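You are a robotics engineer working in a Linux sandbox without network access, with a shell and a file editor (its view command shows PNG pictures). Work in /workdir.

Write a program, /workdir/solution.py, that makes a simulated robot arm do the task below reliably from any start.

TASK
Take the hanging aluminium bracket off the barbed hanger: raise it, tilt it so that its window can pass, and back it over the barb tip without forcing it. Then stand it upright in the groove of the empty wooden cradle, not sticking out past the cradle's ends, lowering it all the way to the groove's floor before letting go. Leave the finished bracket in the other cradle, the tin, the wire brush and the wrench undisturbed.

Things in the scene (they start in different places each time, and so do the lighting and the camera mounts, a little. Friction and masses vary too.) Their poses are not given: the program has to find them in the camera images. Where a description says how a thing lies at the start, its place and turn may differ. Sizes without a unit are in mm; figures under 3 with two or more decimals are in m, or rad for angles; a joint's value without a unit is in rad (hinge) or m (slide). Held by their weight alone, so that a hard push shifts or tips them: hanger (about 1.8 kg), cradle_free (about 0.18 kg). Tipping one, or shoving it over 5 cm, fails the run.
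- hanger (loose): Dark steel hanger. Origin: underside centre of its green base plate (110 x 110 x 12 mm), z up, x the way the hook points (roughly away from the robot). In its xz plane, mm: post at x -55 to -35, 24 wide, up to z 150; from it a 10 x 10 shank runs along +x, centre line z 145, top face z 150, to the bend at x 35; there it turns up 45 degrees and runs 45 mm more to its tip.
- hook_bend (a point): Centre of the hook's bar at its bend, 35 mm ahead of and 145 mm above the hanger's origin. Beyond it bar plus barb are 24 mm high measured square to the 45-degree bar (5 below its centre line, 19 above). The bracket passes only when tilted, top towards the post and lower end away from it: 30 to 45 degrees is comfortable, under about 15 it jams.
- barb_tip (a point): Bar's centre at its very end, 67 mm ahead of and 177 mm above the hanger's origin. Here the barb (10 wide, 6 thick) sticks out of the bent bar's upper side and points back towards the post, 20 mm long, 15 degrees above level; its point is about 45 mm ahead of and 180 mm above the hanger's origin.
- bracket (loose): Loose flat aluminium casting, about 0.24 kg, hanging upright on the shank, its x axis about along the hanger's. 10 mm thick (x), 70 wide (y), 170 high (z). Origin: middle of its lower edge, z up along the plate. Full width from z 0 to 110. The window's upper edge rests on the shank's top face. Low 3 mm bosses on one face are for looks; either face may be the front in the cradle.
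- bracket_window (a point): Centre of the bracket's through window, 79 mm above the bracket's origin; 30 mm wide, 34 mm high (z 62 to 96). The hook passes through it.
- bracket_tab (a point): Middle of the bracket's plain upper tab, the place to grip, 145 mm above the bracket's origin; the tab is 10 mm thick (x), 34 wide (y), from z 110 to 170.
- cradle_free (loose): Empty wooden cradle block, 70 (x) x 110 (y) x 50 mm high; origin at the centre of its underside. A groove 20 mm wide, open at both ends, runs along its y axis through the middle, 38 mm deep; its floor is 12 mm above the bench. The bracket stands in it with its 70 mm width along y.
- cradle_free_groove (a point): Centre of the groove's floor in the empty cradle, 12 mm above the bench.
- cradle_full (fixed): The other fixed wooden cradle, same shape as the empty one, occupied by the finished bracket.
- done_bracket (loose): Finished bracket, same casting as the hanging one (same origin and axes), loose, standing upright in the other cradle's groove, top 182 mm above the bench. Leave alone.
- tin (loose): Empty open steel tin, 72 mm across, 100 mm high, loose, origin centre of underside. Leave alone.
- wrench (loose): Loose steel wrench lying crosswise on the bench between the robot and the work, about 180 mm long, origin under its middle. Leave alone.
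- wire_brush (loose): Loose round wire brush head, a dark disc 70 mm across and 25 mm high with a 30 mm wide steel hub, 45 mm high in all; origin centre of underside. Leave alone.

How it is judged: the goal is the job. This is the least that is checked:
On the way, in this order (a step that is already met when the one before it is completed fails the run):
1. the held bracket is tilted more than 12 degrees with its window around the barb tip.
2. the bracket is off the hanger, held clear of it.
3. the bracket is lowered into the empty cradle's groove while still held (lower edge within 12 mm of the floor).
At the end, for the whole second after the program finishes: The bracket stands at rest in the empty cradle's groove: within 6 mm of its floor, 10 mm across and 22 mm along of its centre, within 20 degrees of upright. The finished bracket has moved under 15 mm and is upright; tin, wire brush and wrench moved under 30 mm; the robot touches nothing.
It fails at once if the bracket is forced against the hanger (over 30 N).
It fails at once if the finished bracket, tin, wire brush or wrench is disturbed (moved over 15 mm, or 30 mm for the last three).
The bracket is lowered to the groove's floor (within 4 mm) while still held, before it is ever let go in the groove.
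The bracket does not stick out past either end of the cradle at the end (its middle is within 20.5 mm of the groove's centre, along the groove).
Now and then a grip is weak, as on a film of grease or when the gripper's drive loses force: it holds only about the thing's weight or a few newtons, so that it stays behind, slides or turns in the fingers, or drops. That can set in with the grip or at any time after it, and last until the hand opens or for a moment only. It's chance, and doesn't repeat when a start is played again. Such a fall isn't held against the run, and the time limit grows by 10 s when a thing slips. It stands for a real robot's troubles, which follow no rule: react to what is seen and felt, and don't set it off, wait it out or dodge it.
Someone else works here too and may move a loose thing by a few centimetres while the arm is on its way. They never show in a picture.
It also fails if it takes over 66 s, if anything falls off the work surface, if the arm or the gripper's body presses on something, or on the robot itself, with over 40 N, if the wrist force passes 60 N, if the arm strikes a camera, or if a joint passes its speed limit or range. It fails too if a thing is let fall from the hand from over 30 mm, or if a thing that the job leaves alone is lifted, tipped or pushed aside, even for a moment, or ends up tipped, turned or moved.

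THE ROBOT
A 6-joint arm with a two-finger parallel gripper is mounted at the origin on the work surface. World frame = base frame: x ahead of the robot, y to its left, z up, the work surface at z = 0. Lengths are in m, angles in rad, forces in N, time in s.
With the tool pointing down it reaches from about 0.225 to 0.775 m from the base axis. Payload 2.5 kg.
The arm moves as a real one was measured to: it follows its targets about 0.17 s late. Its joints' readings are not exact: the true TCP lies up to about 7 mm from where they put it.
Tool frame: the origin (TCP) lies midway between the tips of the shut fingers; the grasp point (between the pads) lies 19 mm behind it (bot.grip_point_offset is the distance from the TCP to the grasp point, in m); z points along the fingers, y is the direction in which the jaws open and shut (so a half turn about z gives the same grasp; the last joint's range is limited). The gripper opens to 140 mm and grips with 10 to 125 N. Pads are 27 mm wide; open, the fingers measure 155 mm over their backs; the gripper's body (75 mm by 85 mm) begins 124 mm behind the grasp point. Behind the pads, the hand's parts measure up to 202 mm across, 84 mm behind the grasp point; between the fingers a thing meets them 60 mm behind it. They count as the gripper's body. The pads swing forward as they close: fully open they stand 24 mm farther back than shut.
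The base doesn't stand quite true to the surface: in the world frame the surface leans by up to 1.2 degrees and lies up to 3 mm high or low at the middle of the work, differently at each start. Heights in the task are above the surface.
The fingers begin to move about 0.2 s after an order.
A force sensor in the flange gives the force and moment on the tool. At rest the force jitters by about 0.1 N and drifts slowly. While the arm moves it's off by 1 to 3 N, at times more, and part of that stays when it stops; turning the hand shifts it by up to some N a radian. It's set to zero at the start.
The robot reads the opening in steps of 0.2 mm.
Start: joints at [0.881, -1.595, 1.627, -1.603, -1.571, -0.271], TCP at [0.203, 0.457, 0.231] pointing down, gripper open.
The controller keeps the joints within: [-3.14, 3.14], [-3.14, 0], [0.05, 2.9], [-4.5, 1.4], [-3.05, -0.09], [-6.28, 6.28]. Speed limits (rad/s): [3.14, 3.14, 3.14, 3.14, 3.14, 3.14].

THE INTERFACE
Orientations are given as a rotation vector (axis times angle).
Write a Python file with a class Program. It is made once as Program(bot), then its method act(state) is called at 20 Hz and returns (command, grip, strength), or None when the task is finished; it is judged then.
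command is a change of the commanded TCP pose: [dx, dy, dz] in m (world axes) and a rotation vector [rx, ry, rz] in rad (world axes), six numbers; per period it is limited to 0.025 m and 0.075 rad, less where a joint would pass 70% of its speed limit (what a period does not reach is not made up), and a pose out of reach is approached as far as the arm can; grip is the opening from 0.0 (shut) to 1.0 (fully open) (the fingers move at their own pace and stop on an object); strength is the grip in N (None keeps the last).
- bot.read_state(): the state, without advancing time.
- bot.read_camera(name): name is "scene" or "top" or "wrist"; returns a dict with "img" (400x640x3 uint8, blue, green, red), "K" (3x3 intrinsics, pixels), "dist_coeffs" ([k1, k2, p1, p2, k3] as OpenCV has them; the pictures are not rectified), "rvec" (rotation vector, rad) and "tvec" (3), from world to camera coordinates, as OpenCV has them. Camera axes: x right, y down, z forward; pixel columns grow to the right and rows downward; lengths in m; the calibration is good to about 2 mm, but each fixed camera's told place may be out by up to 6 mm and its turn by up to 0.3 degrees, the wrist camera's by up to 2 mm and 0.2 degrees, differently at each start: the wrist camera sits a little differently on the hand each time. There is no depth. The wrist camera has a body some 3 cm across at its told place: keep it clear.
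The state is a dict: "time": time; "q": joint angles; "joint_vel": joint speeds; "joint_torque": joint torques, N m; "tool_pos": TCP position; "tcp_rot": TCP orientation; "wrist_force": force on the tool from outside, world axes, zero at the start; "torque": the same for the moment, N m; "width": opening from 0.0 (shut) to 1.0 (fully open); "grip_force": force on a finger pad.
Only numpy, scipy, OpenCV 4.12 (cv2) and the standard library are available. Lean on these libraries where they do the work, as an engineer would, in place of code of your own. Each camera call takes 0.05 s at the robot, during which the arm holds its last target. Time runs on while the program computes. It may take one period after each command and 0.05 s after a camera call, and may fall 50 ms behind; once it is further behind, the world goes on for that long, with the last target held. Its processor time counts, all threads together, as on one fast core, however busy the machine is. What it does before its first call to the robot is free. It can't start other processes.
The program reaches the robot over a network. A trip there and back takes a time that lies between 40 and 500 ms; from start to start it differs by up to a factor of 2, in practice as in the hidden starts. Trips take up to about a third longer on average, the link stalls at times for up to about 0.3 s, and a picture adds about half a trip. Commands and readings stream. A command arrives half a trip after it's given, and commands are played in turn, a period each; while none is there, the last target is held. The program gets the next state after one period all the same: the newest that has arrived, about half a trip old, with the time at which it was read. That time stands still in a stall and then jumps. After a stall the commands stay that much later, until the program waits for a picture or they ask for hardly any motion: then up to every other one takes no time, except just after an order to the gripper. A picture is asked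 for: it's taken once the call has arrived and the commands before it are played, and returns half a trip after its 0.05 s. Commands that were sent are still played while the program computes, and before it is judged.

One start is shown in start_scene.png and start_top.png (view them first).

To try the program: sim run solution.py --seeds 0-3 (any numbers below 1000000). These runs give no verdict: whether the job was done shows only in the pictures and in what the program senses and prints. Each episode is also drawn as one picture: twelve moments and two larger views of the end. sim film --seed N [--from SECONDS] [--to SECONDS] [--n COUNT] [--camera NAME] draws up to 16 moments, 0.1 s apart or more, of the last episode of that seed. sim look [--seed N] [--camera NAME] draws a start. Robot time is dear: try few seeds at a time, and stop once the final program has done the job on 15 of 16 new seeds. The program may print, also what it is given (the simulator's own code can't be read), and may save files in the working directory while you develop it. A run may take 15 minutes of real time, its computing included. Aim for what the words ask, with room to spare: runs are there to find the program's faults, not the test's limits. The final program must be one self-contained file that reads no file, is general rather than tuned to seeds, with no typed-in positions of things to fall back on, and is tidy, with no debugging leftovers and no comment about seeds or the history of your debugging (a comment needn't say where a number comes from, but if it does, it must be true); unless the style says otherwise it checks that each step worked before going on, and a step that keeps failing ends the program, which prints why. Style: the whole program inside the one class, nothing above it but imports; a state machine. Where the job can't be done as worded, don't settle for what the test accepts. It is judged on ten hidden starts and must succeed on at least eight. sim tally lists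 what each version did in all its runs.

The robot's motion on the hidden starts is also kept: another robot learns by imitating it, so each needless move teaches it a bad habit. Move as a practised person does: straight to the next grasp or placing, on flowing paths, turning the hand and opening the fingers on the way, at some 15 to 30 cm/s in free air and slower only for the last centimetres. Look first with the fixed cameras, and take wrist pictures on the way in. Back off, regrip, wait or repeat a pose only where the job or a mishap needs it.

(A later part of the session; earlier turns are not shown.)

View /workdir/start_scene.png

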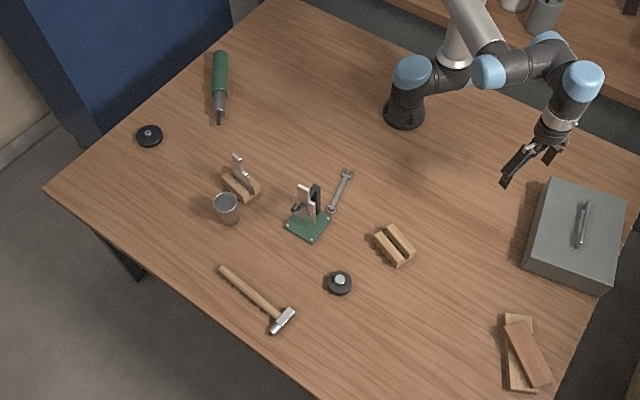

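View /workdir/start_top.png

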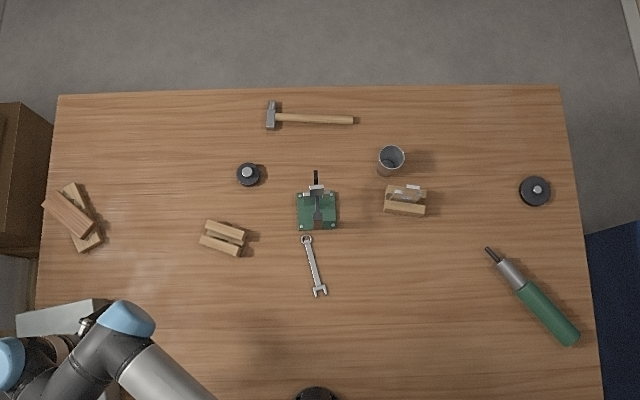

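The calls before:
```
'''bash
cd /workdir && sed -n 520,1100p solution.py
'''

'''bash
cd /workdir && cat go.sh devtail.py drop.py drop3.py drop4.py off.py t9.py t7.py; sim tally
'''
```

```text
        return radius > .26 and .27 < span < .79

    # ---------------------------------------------------------------- motion and touch

    def tool(self):
        return self.pose(self.state["tool_pos"], self.state["tcp_rot"])

    def follow(self, waypoints, guard=None, start=0.0, end=0.0):
        """Move through (pose, speed, corner radius) waypoints. False if the guard stopped the move."""
        nodes = [self.coordinates(self.target)]
        for T, _, _ in waypoints:
            nodes.append(self.coordinates(T, nodes[-1][5] / self.LEVER))
        points, limits = [nodes[0]], [start]
        for i, (_, speed, radius) in enumerate(waypoints, 1):
            corner = nodes[i]
            back, ahead = nodes[i - 1] - corner, nodes[min(i + 1, len(waypoints))] - corner
            a, b = (corner + d * min(.5, radius / (np.linalg.norm(d) + 1e-9)) for d in (back, ahead))
            u = np.linspace(0, 1, 25)[1:, None]
            points += [*(points[-1] + u * (a - points[-1])), *((1 - u) ** 2 * a + 2 * u * (1 - u) * corner + u ** 2 * b)]
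            limits += [speed] * (2 * len(u))
        points, limits = np.array(points), np.array(limits)
        keep = np.r_[True, np.linalg.norm(np.diff(points, axis=0), axis=1) > 1e-7]
        points, v = points[keep], limits[keep]
        if len(points) < 3:
            return True
        ds = np.linalg.norm(np.diff(points, axis=0), axis=1)
        bend = np.linalg.norm(np.diff(np.diff(points, axis=0) / ds[:, None], axis=0), axis=1) / (ds[1:] + ds[:-1]) * 2
        v[1:-1] = np.minimum(v[1:-1], np.maximum(np.sqrt(1.5 * self.ACCEL / (bend + 1e-9)), self.CREEP))
        v[-1] = end
        for i in range(len(ds)):
            v[i + 1] = min(v[i + 1], np.sqrt(v[i] ** 2 + 2 * self.ACCEL * ds[i]))
        for i in reversed(range(len(ds))):
            v[i] = min(v[i], np.sqrt(v[i + 1] ** 2 + 2 * self.ACCEL * ds[i]))
        times = np.r_[0, np.cumsum(2 * ds / (v[1:] + v[:-1]))]
        for t in np.linspace(0, times[-1], int(np.ceil(times[-1] / self.DT)) + 1)[1:]:
            # A slow move is slow because a touch is likely: it does not go on without fresh readings.
            while guard is not None and self.stale > 1 and np.interp(t, times, v) <= self.CAREFUL:
                yield self.target
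            if guard is not None and guard():
                yield from self.halt()
                return False
            p = np.array([np.interp(t, times, column) for column in points.T])
            self.yaw = p[5] / self.LEVER
            yield self.pose(p[:3], (*p[3:5] / self.LEVER, 0)) @ self.pose(turn=(0, 0, self.yaw)) @ self.DOWN
        return True

    def coordinates(self, T, previous_yaw=None):
        """Position, lean and yaw of a tool pose as lengths; the yaw is kept within the last joint's range."""
        axis = np.cross((0, 0, -1), T[:3, 2])
        lean = axis / np.sinc(np.arccos(np.clip(-T[2, 2], -1, 1)) / np.pi)
        level = self.pose(turn=-lean) @ T
        near = self.yaw if previous_yaw is None else np.clip(previous_yaw, np.pi - 5.6, 2.8 - np.pi)
        yaw = near + (np.arctan2(level[1, 1], level[0, 1]) - near + np.pi) % (2 * np.pi) - np.pi
        return np.r_[T[:3, 3], lean[:2] * self.LEVER, yaw * self.LEVER]

    def settle(self):
        """Wait for the arm to stop. If it could not follow all of a move, go on from where it is."""
        for k in range(20):
            yield self.target
            if k > 3 and np.abs(self.state["joint_vel"]).max() < .01:
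                gap = self.offset(self.target, self.tool())
                if np.linalg.norm(gap[:3]) > .002 or np.linalg.norm(gap[3:]) > .01:
                    self.target = self.tool()
                return

    def halt(self):
        """The arm trails its target: take the target back to where the arm is now."""
        here = self.tool()
        gap = self.offset(self.target, here)
        origin = self.target
        steps = 1 + int(max(np.linalg.norm(gap[:3]) / .02, np.linalg.norm(gap[3:]) / .06))
        for k in range(1, steps + 1):
            yield origin @ self.pose(*np.split(gap * k / steps, 2))

    def pushed(self, limit, direction=None):
        """A guard that trips when the wrist force changes by the limit or the held bracket is gone."""
        rest = np.median(self.forces, axis=0)

        def guard():
            change = self.forces[-1] - rest
            force = np.linalg.norm(change) if direction is None else change @ direction
            return force > limit or (self.held is not None and self.empty_handed())
        return guard

    def empty_handed(self):
        return self.state["width"] * self.STROKE < .005

    def close(self, size):
        """Close the fingers. True if they come to rest on something of the given size."""
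        before, self.opening = self.opening, 0.0
        widths = deque([before], maxlen=3)
        for _ in range(40):
            yield self.target
            widths.append(self.state["width"] * self.STROKE)
            at_rest = widths[-1] < before - .003 and np.ptp(widths) < .0005 and not self.stale
            if at_rest and self.state["grip_force"] > 2 or self.empty_handed():
                break
        return abs(widths[-1] - size) < .004

    def take_tab(self, grasp):
        """From above the tab, slide the fingers down over it and close. True if they hold it."""
        path = [(grasp @ self.pose((0, 0, -.052)), self.NEAR, .015), (grasp, self.NEAR, 0)]
        return (yield from self.follow(path, self.pushed(8), start=self.SLOW)) and (yield from self.close(.01))

    def open_and_withdraw(self):
        gripped = self.state["width"] * self.STROKE
        self.held, self.opening = None, self.PICK_OPENING if self.leaning else max(self.opening, .036)
        for _ in range(20):
            if self.state["width"] * self.STROKE > min(gripped + .003, self.opening - .002):
                break
            yield self.target
        yield from self.follow([(self.target @ self.pose((0, 0, -.07)), self.FAST, 0)])

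    # ---------------------------------------------------------------- finding things

    def find_hanger(self, top, scene):
        """The green square gives the place; the hook's edges tell which way it points."""
        lo, hi, res = np.array([.2, -.56]), (.8, .56), .004
        green = 0
        for view in (top, scene):
            plan = self.plan_view(view, .012, lo, hi, res)
            green = np.maximum(green, np.clip((plan[..., 1] / plan[..., [0, 2]].max(-1) - 1.05) * 8, 0, 1))
        yaws = np.radians(np.arange(-45, 45, 6))
        scores = np.array([cv2.filter2D(green, -1, 2 * self.patch(a, .055, .055, res) - self.patch(a, .067, .067, res))
                           for a in yaws])
        k, *cell = np.unravel_index(scores.argmax(), scores.shape)
        fits = []
        for quarter in (-1, 0, 1):
            T = self.pose((*(lo + np.array(cell) * res), 0), (0, 0, yaws[k] + quarter * np.pi / 2))
            T = self.search(top, self.hanger_body, T, (.012, .012, 0), .003, self.turns(2, 4, 4))
            fits.append(self.fit(top, self.hanger_body, T, self.STANDING))
        T, agreement = max(fits, key=lambda f: f[1])
        return T if agreement > .4 else None

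    def find_cradles(self, view, count):
        """Pairs of plain light strips with a groove between, best first, and whether metal stands in each."""
        lo, hi, res = np.array([.25, -.52]), (.76, .52), .004
        plan = self.plan_view(view, .05, lo, hi, res)
        light = np.log(plan[..., 1] + plan[..., 2])
        yaws = np.radians(np.arange(-90, 90, 7.5))
        scores = []
        for a in yaws:
            top, groove, wide, long = (self.patch(a, *h, res) for h in ((.035, .055), (.01, .055), (.043, .055), (.035, .063)))
            strips, groove, sides, ends = (m / m.sum() for m in (top - groove, groove, wide - top, long - top))
            mean = cv2.filter2D(light, -1, strips)
            spread = np.sqrt(np.maximum(cv2.filter2D(light ** 2, -1, strips) - mean ** 2, 0))
            scores.append((mean - cv2.filter2D(light, -1, .4 * groove + .35 * sides + .25 * ends)) / (spread + .08))
        best, turn = np.max(scores, 0), np.argmax(scores, 0)
        found = []
        for _ in range(count):
            i, j = np.unravel_index(best.argmax(), best.shape)
            T = self.pose((*(lo + np.array([i, j]) * res), 0), (0, 0, yaws[turn[i, j]]))
            T = self.search(view, self.cradle_body, T, (.006, .012, 0), .003, self.turns(2, 4, 4))
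            T, agreement = self.fit(view, self.cradle_body, T, self.STANDING)
            if agreement > .5:
                found.append((agreement + best[i, j] / 4, T, self.occupied(view, T)))
            cv2.circle(best, (int(j), int(i)), 15, -9, -1)
        return [f[1:] for f in sorted(found, key=lambda f: -f[0])]

    def occupied(self, view, cradle):
        return max(self.metal(view, cradle @ self.pose((0, 0, self.FLOOR_Z), turn)) for turn in self.turns(1, 15, 5)) > .4

    def metal(self, view, bracket):
        """Share of grey on the faces that a bracket at this pose turns upwards."""
        up = np.eye(3)[abs(bracket[2, :3]).argmax()]
        body = self.bracket_body
        points = np.concatenate([F[:3, 3] + self.grid(half * (1 - up) * .6, .007) + up * np.sign(bracket[2, :3]) * (half + 3e-4)
                                 for F, half in zip(body["frames"], body["halves"])])
        points = points[~self.hidden(view["eye"], self.apply(bracket, points), [(body, bracket), *view["hand"]])]
        if len(points) == 0:
            return 0.0
        uv = self.project(view, self.apply(bracket, points + np.outer((-.004, 0, .004), (1, 0, 0))[:, None]))
        blue, green, red = cv2.split(cv2.remap(view["img"], uv.astype(np.float32), None, cv2.INTER_LINEAR) + 1.0)
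        return ((blue > .82 * red) & (green < 1.15 * red)).any(0).mean()

    def relocate(self, view, body, guess, span, others=(), sigma=STANDING):
        """Pose of a thing on the bench that is within the span of the guess, or None."""
        T = self.search(view, body, guess, (span, span, 0), .003, self.turns(2, 16 if span > .02 else 4, 4))
        T, agreement = self.fit(view, body, T, sigma, others)
        return T if agreement > .45 else None

    def see_cradle(self, view, bracket):
        """The cradle in a wrist picture. Its lean shows poorly; the tall hanger has told that of the bench."""
        guess = self.hanger @ self.pose(turn=(0, 0, np.arctan2(*(self.hanger[:3, :3].T @ self.cradle[:3, 0])[1::-1])))
        guess[:3, 3] = self.cradle[:3, 3]
        return self.relocate(view, self.cradle_body, guess, .054, [(self.bracket_body, bracket)], (.02, .02, .005, .002, .002, .2))

    def find_hanging(self, view, hanger):
        """The bracket anywhere along the shank or, after a slip, on the barb; perhaps skewed or rolled."""
        others, rest, guesses = [(self.hanger_body, hanger)], (0, 0, self.WINDOW_TOP), []
        for x, span, z in [(0, .032, self.SHANK_Z)] + [(.056, .012, self.BARB_Z)] * bool(self.failures):
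            T = hanger @ self.pose((x, 0, z - self.WINDOW_TOP))
            T = self.search(view, self.bracket_body, T, (span, .004, 0), .002, self.turns(2, 12, 4), others, rest)
            guesses += self.rolls(view, T)
        return self.best_bracket(view, guesses, (.01, .002, .001, .02, .015, .1), others, rest)

    def find_gripped(self, view, hanger):
        """The bracket still resting on the hook, now pressed flat between the pads."""
        jaws, rest = view["tool"] @ self.DOWN, (0, 0, self.WINDOW_TOP)
        seen = self.apply(np.linalg.inv(self.hanger) @ self.bracket, rest)[2]
        z = min((self.SHANK_Z, self.BARB_Z), key=lambda height: abs(height - seen))
        hung = self.offset(jaws, hanger @ self.pose((self.offset(hanger, jaws)[0], 0, z - self.WINDOW_TOP)))
        guesses = self.rolls(view, jaws @ self.pose((0, *hung[1:3]), (hung[3], 0, 0)))
        return self.best_bracket(view, guesses, (.003, .002, .0008, .02, .002, .002), [(self.hanger_body, hanger)], rest)

    def rolls(self, view, plumb):
        """Likely poses of a hanging bracket: about plumb and, after a mishap, shifted sideways and rolled."""
        moves, y, _, roll = self.in_plane((0, 0, self.WINDOW_TOP), np.arange(-12, 13) * .001, [0], np.arange(-30, 31) * .015)
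        score = self.corner_score(view, plumb @ moves)
        scores = [score - 100 * abs(y) - 6 * abs(roll)] + [score - 9 * (side * roll < .06) for side in (1, -1) if self.failures]
        return [plumb @ moves[s.argmax()] for s in scores]

    def find_standing(self, view, cradle):
        """The bracket on the groove's floor, anywhere along it, perhaps leaning on a wall."""
        others, pivot = [(self.cradle_body, cradle)], np.array([0, 0, (self.RIM_Z - self.FLOOR_Z) / 2])
        guesses = []
        for lean in np.radians((0, 4, -4, 8, -8, 12, -12, 16, -16)):
            T = cradle @ self.pose(pivot + (0, 0, self.FLOOR_Z), (0, lean, 0)) @ self.pose(-pivot)
            spans = (.004, .01 if self.set_down else .044, 0)
            guesses.append(self.search(view, self.bracket_body, T, spans, .002, self.turns(1, 1.4, 1.4), others, pivot))
        return self.best_bracket(view, guesses, (.002, .004, .002, .01, .03, .05), others, pivot)

    def best_bracket(self, view, guesses, sigma, others, pivot):
        """The best fit from several guesses at an upright bracket, the first being the likeliest; or None."""
        fits = [self.fit(view, self.bracket_body, T, sigma, others, pivot) for T in guesses]
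        scores = np.array([agreement + .15 * self.corner_score(view, T[None])[0] for T, agreement in fits])
        scores -= [self.metal(view, T) < .5 for T, _ in fits]
        scores[1:] -= .07
        return fits[scores.argmax()][0] if scores.max() > .55 else None

    def find_glint(self, top):
        """The largest patch of bright grey that the first top picture lacks, as a pose with x along it; or None."""
        now, before = (self.plan_view(view, 0, self.MAP_LO, self.MAP_HI, .002) for view in (top, self.first_view))
        gain = np.log(now[..., 0] / before[..., 0])
        blue, green, red = cv2.split(now)
        new = (gain - np.median(gain) > .2) & (blue > .78 * red) & (green < 1.12 * red)
        new = cv2.morphologyEx(new.astype(np.uint8), cv2.MORPH_OPEN, np.ones((2, 2)))
        # The parked hand's opening differs between the pictures.
        eye, hand = top["eye"], self.home[:3, 3]
        cell = ((eye + (hand - eye) * eye[2] / (eye - hand)[2])[:2] - self.MAP_LO) / .002
        cv2.circle(new, (int(cell[1]), int(cell[0])), 90, 0, -1)
        count, labels = cv2.connectedComponents(cv2.dilate(new, np.ones((15, 15))))
        sizes = np.bincount(labels[new > 0], minlength=count)
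        if sizes.max() < 60:
            return None
        points = self.MAP_LO + np.argwhere((labels == sizes.argmax()) & (new > 0)) * .002
        axis = np.linalg.eigh(np.cov(points.T))[1][:, 1]
        return self.pose((*points.mean(0), 0), (0, 0, np.arctan2(axis[1], axis[0])))
< truncated lines 249-275 >
...self.pose((0, 0, self.FLOOR_Z)))]
        masks = []
        for view in (top, scene):
            odd = np.log(view["smooth"] / (cv2.medianBlur(view["img"], 61) + 25.0))
            mask = (abs(odd[..., 0] - odd[..., 2]) > .13) | (abs(odd[..., 1] - odd[..., 2]) > .1) | (odd.mean(-1) > .13)
            masks.append(cv2.dilate(cv2.morphologyEx(mask.astype(np.uint8), cv2.MORPH_OPEN, np.ones((2, 2))), np.ones((3, 3))))
        known = np.zeros_like(masks[0])
        for body, T in self.bodies + [(self.bracket_body, self.bracket)]:
            T = self.search(top, body, T, (.012, .012, .012 * (body is self.bracket_body)), .003, [np.zeros(3)])
            cv2.fillConvexPoly(known, cv2.convexHull(np.rint(self.project(top, self.apply(T, body["points"]))).astype(np.int32)), 1)
        masks[0][cv2.dilate(known, np.ones((7, 7))) > 0] = 0
        heights = 0
        for z in np.arange(.01, .2, .01):
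            a, b = (self.plan_view(dict(view, img=mask), z, self.MAP_LO, self.MAP_HI, self.MAP_CELL) > 1.5
                    for view, mask in zip((top, scene), masks))
            heights = np.maximum(heights, (a & b) * z)
        self.heights = cv2.dilate(heights, np.ones((3, 3)))

    def corner_score(self, view, poses):
        """Seen end on, the bracket is told by its corners: how strongly four of them show at each pose."""
        corners = np.array([(x, *c) for c in ((.035, 0), (-.035, .11), (.035, .11), (.017, .17), (-.017, .17))
                            for x in (-.002, .002)])
        side = np.sign(view["tool"][:3, 0] @ poses[0, :3, 1])
        world = corners * (1, side, 1) @ poses[:, :3, :3].transpose(0, 2, 1) + poses[:, None, :3, 3]
        # From beside the plate the near lower corner shows, from above it the far shoulder.
        beside = side * ((view["eye"] - poses[:, :3, 3]) * poses[:, :3, 1]).sum(1) > .035
        world = np.concatenate([np.where(beside[:, None, None], world[:, :2], world[:, 2:4]), world[:, 4:]], 1)
        across = -cv2.remap(view["grain"], self.project(view, world).astype(np.float32), None, cv2.INTER_LINEAR)[..., 0]
        return np.maximum(across, 0).sum(1) / 2

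    def check_hold(self, view, others=()):
        """Says "firm", "slipped" or "gone". Updates the bracket's pose in the hand after a slip or a pick from the bench."""
        if self.empty_handed():
            return "gone"
        expected = view["tool"] @ self.held
        if self.leaning:
            pads, jaw_axis = np.linalg.inv(self.held)[:3, 3], abs(self.held[1, :3]).argmax()
            sigma = np.r_[np.full(3, .003), .01 + .04 * np.eye(3)[jaw_axis]]
            T, agreement = self.fit(view, self.bracket_body, expected, sigma, others, pads)
            turns = self.turns(jaw_axis, 24, 2)
            moved = self.search(view, self.bracket_body, expected, (.004, .008, .008), .002, turns, others, pads)
            moved, moved_agreement = self.fit(view, self.bracket_body, moved, sigma, others, pads)
            self.held = np.linalg.inv(view["tool"]) @ (moved if moved_agreement > agreement + .15 else T)
            return "firm"
        pads = np.array([0, 0, self.TAB_Z])
        slips, y, z, roll = self.in_plane(pads, np.arange(-5, 6) * .001, np.arange(-26, 18) * .0015, np.arange(-14, 15) * .02)
        score = self.corner_score(view, expected @ slips) - 150 * abs(y) - 4 * abs(roll) - np.minimum(100 * abs(z), .3)
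        T = expected @ slips[score.argmax()]
        T, _ = self.fit(view, self.bracket_body, T, (.0005, .0005, .002, .01, .002, .002), others, pads)
        window = self.apply(np.linalg.inv(expected) @ T, (0, 0, self.WINDOW_Z)) - (0, 0, self.WINDOW_Z)
        if np.linalg.norm(window) < .004:
            return "firm"
        self.held = np.linalg.inv(view["tool"]) @ T
        return "slipped"

    # ---------------------------------------------------------------- pictures and edge models

    def picture(self, name):
        view = dict(self.bot.read_camera(name))
        view["T"] = self.pose(view["tvec"], view["rvec"])
        view["hand"] = []
        if name == "wrist":
            view["tool"] = np.linalg.inv(view["T"]) @ self.mount
            view["T"] = view["T"] @ self.pose(-view["tool"][:3, :3] @ self.camera_shift)
            view["hand"] = [(self.hand_body(self.state["width"]), view["tool"])]
        view["eye"] = np.linalg.inv(view["T"])[:3, 3]
        view["smooth"] = cv2.GaussianBlur(view["img"].astype(np.float32), (3, 3), .6) + 25
        # Per pixel: the doubled angle of the colour gradient as a vector, of length 1 on a strong edge.
        tint = cv2.transform(cv2.log(view["smooth"]), 2 * np.eye(3) - 1 / 3)
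        gx, gy = (cv2.Sobel(tint, -1, *d, scale=.125) for d in ((1, 0), (0, 1)))
        xx, xy, yy = (cv2.transform(g, np.ones((1, 3)) / 3) for g in (gx * gx, gx * gy, gy * gy))
        view["grain"] = cv2.GaussianBlur(cv2.merge([xx - yy, 2 * xy]) / (xx + yy + .003)[..., None], (5, 5), .8)
        return view

    def hand_body(self, width):
        """Boxes that cover the gripper's body, pads and links, in the tool frame."""
        half, back = width * self.STROKE / 2, .024 * width ** 2
        boxes = [((-.015, 0, -.17), (.025, .045, .028))]
        for side in (-1, 1):
            boxes += [((0, side * (half + .0065), -.034 - back), (.015, .006, .035)),
                      ((0, side * (half + .046), -.1 - back), (.022, .037, .045))]
        return dict(frames=np.array([self.pose(c) for c, _ in boxes]), halves=np.array([h for _, h in boxes]))

    def solid(self, boxes):
        """A body made of boxes, with points every 4 mm on its outer edges, grouped in short runs."""
        boxes = np.array(boxes, float)
        frames = np.array([self.pose(b[:3] / 1000, (0, np.radians(b[6]), 0)) for b in boxes])
        halves = boxes[:, 3:6] / 1000
        points, tangents, runs = [], [], []
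        for F, half in zip(frames, halves):
            for axis in range(3):
                along, u, v = np.roll(np.eye(3), -axis, 0)
                n = max(2, round(half[axis] / .002))
                line = np.outer((np.arange(n) + .5) / n * 2 - 1, along * half)
                corners = np.array([u + v, u - v, -u - v, v - u])
                for corner in corners:
                    p = line + corner * half
                    probes = self.apply(F, p[:, None] + corners * 2e-4)
                    filled = np.any([(abs(self.apply(np.linalg.inv(G), probes)) < h).all(-1)
                                     for G, h in zip(frames, halves)], 0)
                    p = self.apply(F, p[filled.sum(1) == 1])
                    runs += list(len(points) + np.arange(len(p)) // 4)
                    points += list(p)
                    tangents += [F[:3, axis]] * len(p)
        return dict(frames=frames, halves=halves, points=np.array(points), tangents=np.array(tangents), runs=np.array(runs))

    @staticmethod
    def hidden(eye, points, scene):
        """Which points the (body, pose) pairs of the scene hide from the eye."""
        inverse = np.linalg.inv(np.concatenate([T @ body["frames"] for body, T in scene]))
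        halves = np.concatenate([body["halves"] for body, _ in scene]) - 1e-4
        origin = inverse[:, :3, :3] @ eye + inverse[:, :3, 3]
        rays = (points - eye) @ inverse[:, :3, :3].transpose(0, 2, 1) + 1e-12
        a, b = (-halves - origin)[:, None] / rays, (halves - origin)[:, None] / rays
        near, far = np.minimum(a, b).max(-1), np.maximum(a, b).min(-1)
        return ((near < far) & (near < 1) & (far > 0)).any(0)

    def edges(self, view, body, T, others, reach):
        """Per visible run of edge: middle, normal in the picture, weight, and contrast along the normal."""
        world = self.apply(T, body["points"])
        uv = self.project(view, world)
        inside = ((uv > 4) & (uv < np.array(view["img"].shape[1::-1]) - 5)).all(1)
        seen = inside & ~self.hidden(view["eye"], world, [(body, T), *others, *view["hand"]])
        if seen.sum() < 8:
            return None
        along = self.project(view, world[seen] + body["tangents"][seen] @ T[:3, :3].T * .004) - uv[seen]
        length = np.linalg.norm(along, axis=1) + 1e-9
        normal = along[:, ::-1] * (1, -1) / length[:, None]
        grid = uv[seen, None] + np.arange(-reach - .5, reach + .75, .5)[:, None] * normal[:, None]
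        profile = cv2.remap(view["smooth"], grid.astype(np.float32), None, cv2.INTER_LINEAR, borderMode=cv2.BORDER_REPLICATE)
        _, first, count = np.unique(body["runs"][seen], return_index=True, return_counts=True)
        middle, normal, profile, length = ((np.add.reduceat(x, first).T / count).T
                                           for x in (body["points"][seen], normal, profile, length))
        slope = (profile[:, 2:] - profile[:, :-2]) / profile.mean(1, keepdims=True)
        contrast = np.linalg.norm(2 * slope - slope.mean(-1, keepdims=True), axis=-1) / 3 ** .5
        return middle, normal, np.sqrt(np.minimum(length * count / 10, 1)), contrast

    def search(self, view, body, centre, spans, step, turns, others=(), pivot=(0, 0, 0), world_axes=False):
        """The pose, on a grid of shifts and turns about the centre, whose edges best match the picture."""
        shifts = self.grid(np.round(np.divide(spans, step)) * step, step)
        if world_axes:
            turns = turns @ centre[:3, :3]
        else:
            shifts = shifts @ centre[:3, :3].T
        best, best_score = centre, -np.inf
        for turn in turns:
            T = centre @ self.pose(pivot, turn) @ self.pose(np.negative(pivot))
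            found = self.edges(view, body, T, others, 1)
            if found is None:
                continue
            points, normal, weight, _ = found
            uv = self.project(view, self.apply(T, points) + shifts[:, None]).astype(np.float32)
            grain = cv2.remap(view["grain"], uv, None, cv2.INTER_LINEAR).reshape(len(shifts), -1)
            wanted = np.c_[normal[:, 0] ** 2 - normal[:, 1] ** 2, 2 * normal.prod(1)] * weight[:, None] ** 2
            score = grain @ wanted.ravel() / (weight ** 2).sum()
            if score.max() > best_score:
                best, best_score = self.pose(shifts[score.argmax()]) @ T, score.max()
        return best

    def fit(self, view, body, prior, sigma, others=(), pivot=(0, 0, 0)):
        """Lay the body's edges on the picture's, within about sigma of the prior. Also the share that agrees."""
        def pose(z):
            return prior @ self.pose(z[:3] * sigma[:3] + pivot, z[3:] * sigma[3:]) @ self.pose(np.negative(pivot))

        z, agreement = np.zeros(6), 0.0
        for reach in (4, 3, 2, 2):
            found = self.edges(view, body, pose(z), others, reach)
            if found is None:
                return prior, 0.0
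            points, normal, weight, contrast = found
            steps = np.arange(-reach, reach + .25, .5)[1:-1]
            left, mid, right = contrast[:, :-2], contrast[:, 1:-1], contrast[:, 2:]
            merit = ((mid >= left) & (mid > right)) * np.sqrt(np.minimum(mid, .3)) * np.exp(-(steps / reach) ** 2)
            k = merit.argmax(1)
            left, mid, right = (c[np.arange(len(k)), k] for c in (left, mid, right))
            miss = steps[k] + np.clip(.25 * (right - left) / np.maximum(2 * mid - left - right, 1e-6), -.25, .25)
            trust = (merit.max(1) > 0) * np.clip((mid - .015) / .06, 0, 1)
            J = approx_fprime(z, lambda x: (self.project(view, self.apply(pose(x), points)) * normal).sum(1), 1e-4)
            goal, error = J @ z + miss, miss
            for _ in range(6):      # reweighted least squares with a Cauchy loss
                W = (weight * trust / .4) ** 2 / (1 + (4 * error / reach) ** 2)
                z = np.linalg.solve(J.T * W @ J + np.eye(6), J.T * W @ goal)
                error = goal - J @ z
            agreement = np.average(trust * np.exp(-error ** 2), weights=weight)
        return pose(z), agreement

    def plan_view(self, view, z, lo, hi, res):
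        """The picture resampled on the level plane at height z: rows along x, columns along y."""
        x, y = np.meshgrid(np.arange(lo[0], hi[0], res), np.arange(lo[1], hi[1], res), indexing="ij")
        uv = self.project(view, np.stack([x, y, np.full_like(x, z)], -1)).astype(np.float32)
        return cv2.remap(view["img"], uv, None, cv2.INTER_LINEAR, borderMode=cv2.BORDER_REPLICATE).astype(np.float32) + 1

    @staticmethod
    def patch(yaw, half_x, half_y, res):
        """Mask of a turned rectangle for plan views."""
        n = round(.1 / res)
        x, y = np.mgrid[-n:n + 1, -n:n + 1] * res
        u, v = x * np.cos(yaw) + y * np.sin(yaw), y * np.cos(yaw) - x * np.sin(yaw)
        return (np.clip((half_x - abs(u)) / res + .5, 0, 1) * np.clip((half_y - abs(v)) / res + .5, 0, 1)).astype(np.float32)

    def project(self, view, points):
        """Pixels of world points, with radial distortion; far quicker than cv2.projectPoints on big grids."""
        p = self.apply(view["T"], points)
        x, y = (p[..., i] / np.maximum(p[..., 2], 1e-3) for i in (0, 1))
        r2 = np.minimum(x * x + y * y, 2)
        K, k = view["K"], view["dist_coeffs"]
        scale = 1 + r2 * (k[0] + r2 * (k[1] + r2 * k[4]))
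        return np.stack([x * scale * K[0][0] + K[0][2], y * scale * K[1][1] + K[1][2]], -1)

    # ---------------------------------------------------------------- pose arithmetic

    @staticmethod
    def pose(position=(0, 0, 0), turn=(0, 0, 0)):
        T = np.eye(4)
        T[:3, :3], T[:3, 3] = cv2.Rodrigues(np.array(turn, float))[0], position
        return T

    @staticmethod
    def rotvec(T):
        return cv2.Rodrigues(T[:3, :3])[0].ravel()

    @staticmethod
    def apply(T, points):
        return np.asarray(points) @ T[:3, :3].T + T[:3, 3]

    @staticmethod
    def grid(half, step):
        """Points that fill a box of these half sizes, at most a step apart."""
        axes = [np.linspace(-h, h, 1 + int(np.ceil(2 * h / step - 1e-6))) for h in half]
        return np.stack(np.meshgrid(*axes), -1).reshape(-1, 3)

    @staticmethod
    def turns(axis, span, step):
        """Rotation vectors about one axis, from -span to span degrees."""
        return np.outer(np.radians(np.arange(-span, span + step / 2, step)), np.eye(3)[axis])

    @staticmethod
    def in_plane(pivot, ys, zs, rolls):
        """Every combination of shifts and turns about the pivot within the yz plane, with its y, z and turn."""
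        y, z, roll = (grid.ravel() for grid in np.meshgrid(ys, zs, rolls))
        moves = np.tile(np.eye(4), (len(y), 1, 1))
        moves[:, :3, :3] = Rotation.from_rotvec(np.outer(roll, (1, 0, 0))).as_matrix()
        moves[:, :3, 3] = np.c_[0 * y, y, z] + pivot - moves[:, :3, :3] @ pivot
        return moves, y, z, roll

    def shifted(self, T, z):
        return self.pose((0, 0, z)) @ T

    def offset(self, A, B):
        """B seen from A, as position and rotation vector."""
        D = np.linalg.inv(A) @ B
        return np.r_[D[:3, 3], self.rotvec(D)]
```

```text
cd /workdir; cat solution.py devtail.py $2 > dev.py; sim run dev.py --seeds $1 > last.txt; grep -v "^  *\(hanger\|bracket\|cradle\) \|drawn" last.txt


import pickle, time
Base = Program
class Program(Base):
    def __init__(s, bot):
        s.log=[];s.pics=[];s.name='';s.fn=f'/workdir/data/r{time.time():.4f}_{np.random.default_rng().integers(9999)}.pk'
        print(s.fn);super().__init__(bot)
    def run(s):
        name='survey'
        while name not in('done','failed'):
            s.name=name;print(f"[{s.state['time']:.1f}] {name}")
            if name not in('survey','approach'):s.save()
            o=getattr(s,name)();name=o if isinstance(o,str) else (yield from o)
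        print('END',name)
    def save(s): pickle.dump((s.log,s.pics),open(s.fn,'wb'))
    def act(s,st):
        try: r=super().act(st)
        except Exception: s.save();raise
        s.log.append((st,s.target,s.name,s.opening,s.held))
        if r is None: s.save()
        return r
    def picture(s,n):
        v=super().picture(n);v['fits']=[];v['name']=n;v['state']=s.name;v['time']=s.state['time']
        v['ctx']={k:(None if getattr(s,k) is None else getattr(s,k).copy()) for k in('hanger','bracket','cradle','held','mount','camera_shift')};v['ctx'].update(leaning=s.leaning,set_down=s.set_down,failures=dict(s.failures));v['st']=s.state
        s.pics.append({k:v[k] for k in v if k not in('smooth','grain')});return v
    def fit(s,v,b,*a,**k):
        T,q=super().fit(v,b,*a,**k);nm='hanger' if b is s.hanger_body else 'bracket' if b is s.bracket_body else 'cradle'
        v['fits'].append((nm,T,q))
        if v['name']=='wrist' and s.name!='view_fallen':
            ref=v['tool']@s.held if nm=='bracket' and s.held is not None else getattr(s,nm)
            print('     ',nm,np.round(s.offset(ref,T)*[1e3,1e3,1e3,57.3,57.3,57.3],1).tolist(),round(q,2))
        return T,q
Dev=Program
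class Program(Dev):
    t0=None
    def act(s,st):
        r=super().act(st)
        if r is None:return r
        if s.name=='carry' and s.t0 is None:s.t0=st['time']+np.random.default_rng().uniform(.1,2.);print('drop at',s.t0)
        if s.t0 and s.t0<st['time']<s.t0+.4:return r[0],.0115/.14,r[2]
        return r
Dev=Program
class Program(Dev):
    t0=None;tt=None
    def act(s,st):
        r=super().act(st)
        if r is None:return r
        if s.name=='tilt' and s.t0 is None:
            k=int(abs(s.hanger[1,3])*1e3)%4
            s.t0=st['time']+[0,1.,2.05,2.35][k];s.tt=[1.,.35,.3,.3][k];s.w=.0104;print('slip at',s.t0,k)
        if s.t0 and s.t0<=st['time']<s.t0+s.tt:return r[0],s.w/.14,r[2]
        return r
Dev=Program
class Program(Dev):
    t0=None
    def act(s,st):
        r=super().act(st)
        if r is None:return r
        if s.name=='unhook' and s.t0 is None:s.t0=st['time']+np.random.default_rng().uniform(.3,.9);print('drop at',s.t0)
        if s.t0 and s.t0<st['time']<s.t0+.5:return r[0],.014/.14,r[2]
        return r
import pickle,glob,time,re,sys
from solution import *
import numpy as np,cv2
np.set_printoptions(suppress=True,linewidth=200,precision=2)
class Bot:
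    grip_point_offset=.0188
    def read_camera(s,n): return {k:s.d[n][k] for k in('img','K','dist_coeffs','rvec','tvec')}
bot=Bot();s=Program(bot)
def load(v):
    bot.d={v['name']:v};s.state=v['st']
    for k,x in v['ctx'].items():setattr(s,k,x)
    return s.picture(v['name'])
def crop(v,items,half=70,z=4):
    c=s.project(v,s.apply(items[-1][1],items[-1][0]['points']).mean(0))
    M=np.array([[z,0,(half-c[0])*z],[0,z,(half-c[1])*z]]);im=cv2.warpAffine(v['img'],M,(2*half*z,2*half*z),flags=cv2.INTER_CUBIC)
    for k,(b,T) in enumerate(items):
        w=s.apply(T,b['points'])
        for p in s.project(v,w[~s.hidden(v['eye'],w,items+v['hand'])]):
            cv2.circle(im,tuple(np.round(M@[*p,1]).astype(int).tolist()),1,[(0,0,255),(255,0,0),(0,255,255)][k%3],-1)
    return im
def d6(A,B): return np.round(s.offset(A,B)*[1e3,1e3,1e3,57.3,57.3,57.3],1)
def grid(I,n,f='m.png'):
    I=list(I)
    while len(I)%n:I.append(I[0]*0)
    cv2.imwrite(f,np.vstack([np.hstack(I[i:i+n]) for i in range(0,len(I),n)]))
def last(): return re.findall(r'/workdir/data/r\S+pk',open('last.txt').read())
def show(files,n=5,half=66,z=3):
    I=[]
    for f in files:
        for v in pickle.load(open(f,'rb'))[1]:
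            if v['name']=='wrist':
                d={nm:(getattr(s,nm+'_body'),T) for nm,T,q in v['fits']}
                im=crop(v,list(d.values()) or [(s.cradle_body,v['ctx']['cradle'])],half,z);cv2.putText(im,'%s %.1f'%(v['state'],v['time']),(5,20),0,.6,(255,255,255),2);I.append(im)
    grid(I,n)
def trace(f,names=None,k=1):
    for st,T,n,o,h in pickle.load(open(f,'rb'))[0][::k]:
        if names is None or n in names:print('%.2f'%st['time'],n,st['tool_pos']*1000,(T[:3,3]-st['tool_pos'])*1000,st['wrist_force'],st['torque'],'%.1f %.1f'%(st['width']*140,st['grip_force']))
from off import *
def full(p):
    im=p['img'].copy();F={}
    for n,T,q in p['fits']:
        if q>F.get(n,(0,0))[0]:F[n]=(q,T)
    for n,(q,T) in F.items():
        b=getattr(s,n+'_body');w=s.apply(T,b['points'])
        for u in s.project(p,w[~s.hidden(p['eye'],w,[(b,T)])]):cv2.circle(im,(int(round(u[0])),int(round(u[1]))),0,(0,0,255),-1)
    cv2.putText(im,'%s %.1f %s'%(p['state'],p['time'],[round(float(x[0]),2) for x in F.values()]),(5,20),0,.6,(255,255,255),2);return im
def tr(f,a,b,k=1):
    for st,T,n,o,h in [x for x in pickle.load(open(f,'rb'))[0] if a<x[0]['time']<b][::k]:print('%.2f'%st['time'],n,st['tool_pos']*1000,(T[:3,3]-st['tool_pos'])*1000,st['wrist_force'],'%.1f %.1f %.0f'%(st['width']*140,st['grip_force'],o*1000))
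def pics(f,*ts):
    P=[p for p in pickle.load(open(f,'rb'))[1] if p['name']=='wrist'];return [full(min(P,key=lambda p:abs(p['time']-t))) for t in ts]
from off import *
for f in last():
    l,P=pickle.load(open(f,'rb'))
    F=np.array([x[0]['wrist_force'] for x in l if x[2]=='unhook']);g=np.array([x[0]['grip_force'] for x in l if x[2] in('tilt','unhook','carry','lower')])
    Ft=np.array([x[0]['wrist_force'] for x in l if x[2] in('tilt','grasp')])
    lo=[x[0] for x in l if x[2]=='lower'];c=np.array([x[0]['wrist_force'] for x in l if x[2]=='carry'])
    i=[p for p in P if p['state']=='inspect'][-1];C=i['fits'][0][1];B=max(i['fits'][1:],key=lambda x:x[2])[1]
    print('hook %.1f'%np.linalg.norm(F-np.median(F[:4],0),axis=1).max(),'tilt %.1f carry %.1f'%(np.linalg.norm(Ft-Ft[0],axis=1).max(),np.linalg.norm(c-c[0],axis=1).max()),'grip',g.min().round(1),g.max().round(1),'vz',np.diff([x['tool_pos'][2] for x in lo[-6:]])*2e4,'end',d6(C,B))
versions 1-2: 24 runs
version 3, dev.py: 2 runs, on seeds 0-1; peak wrist force 4 N, highest fall 0 mm, largest shift of a thing to be left alone 0 mm
version 4, dev.py: 4 runs, on seeds 0-3; peak wrist force 62 N, highest fall 0 mm, largest shift of a thing to be left alone 0 mm
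version 5, dev.py: 8 runs, on seeds 2-9; peak wrist force 34 N, highest fall 12 mm, largest shift of a thing to be left alone 0 mm
version 6, dev.py: 2 runs, on seeds 10-11; peak wrist force 4 N, highest fall 0 mm, largest shift of a thing to be left alone 0 mm
version 7, dev.py: 3 runs, on seeds 10-12; peak wrist force 5 N, highest fall 127 mm, largest shift of a thing to be left alone 0 mm
version 8, dev.py: 4 runs, on seeds 10-13; peak wrist force 28 N, highest fall 162 mm, largest shift of a thing to be left alone 0 mm
version 9, dev.py: 8 runs, on seeds 14-21; peak wrist force 35 N, highest fall 0 mm, largest shift of a thing to be left alone 0 mm
version 10, dev.py: 6 runs, on seeds 10-15; peak wrist force 55 N, highest fall 167 mm, largest shift of a thing to be left alone 99 mm
version 11, dev.py: 2 runs, on seeds 14-15; peak wrist force 62 N, highest fall 146 mm, largest shift of a thing to be left alone 0 mm
version 12, dev.py: 5 runs, on seeds 22-26; peak wrist force 25 N, highest fall 0 mm, largest shift of a thing to be left alone 3 mm
version 13, dev.py: 3 runs, on seeds 27-29; peak wrist force 64 N, highest fall 4 mm, largest shift of a thing to be left alone 2 mm
version 14, dev.py: 3 runs, on seeds 30-32; peak wrist force 62 N, highest fall 168 mm, largest shift of a thing to be left alone 78 mm
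The program as it stands hasn't run.
```

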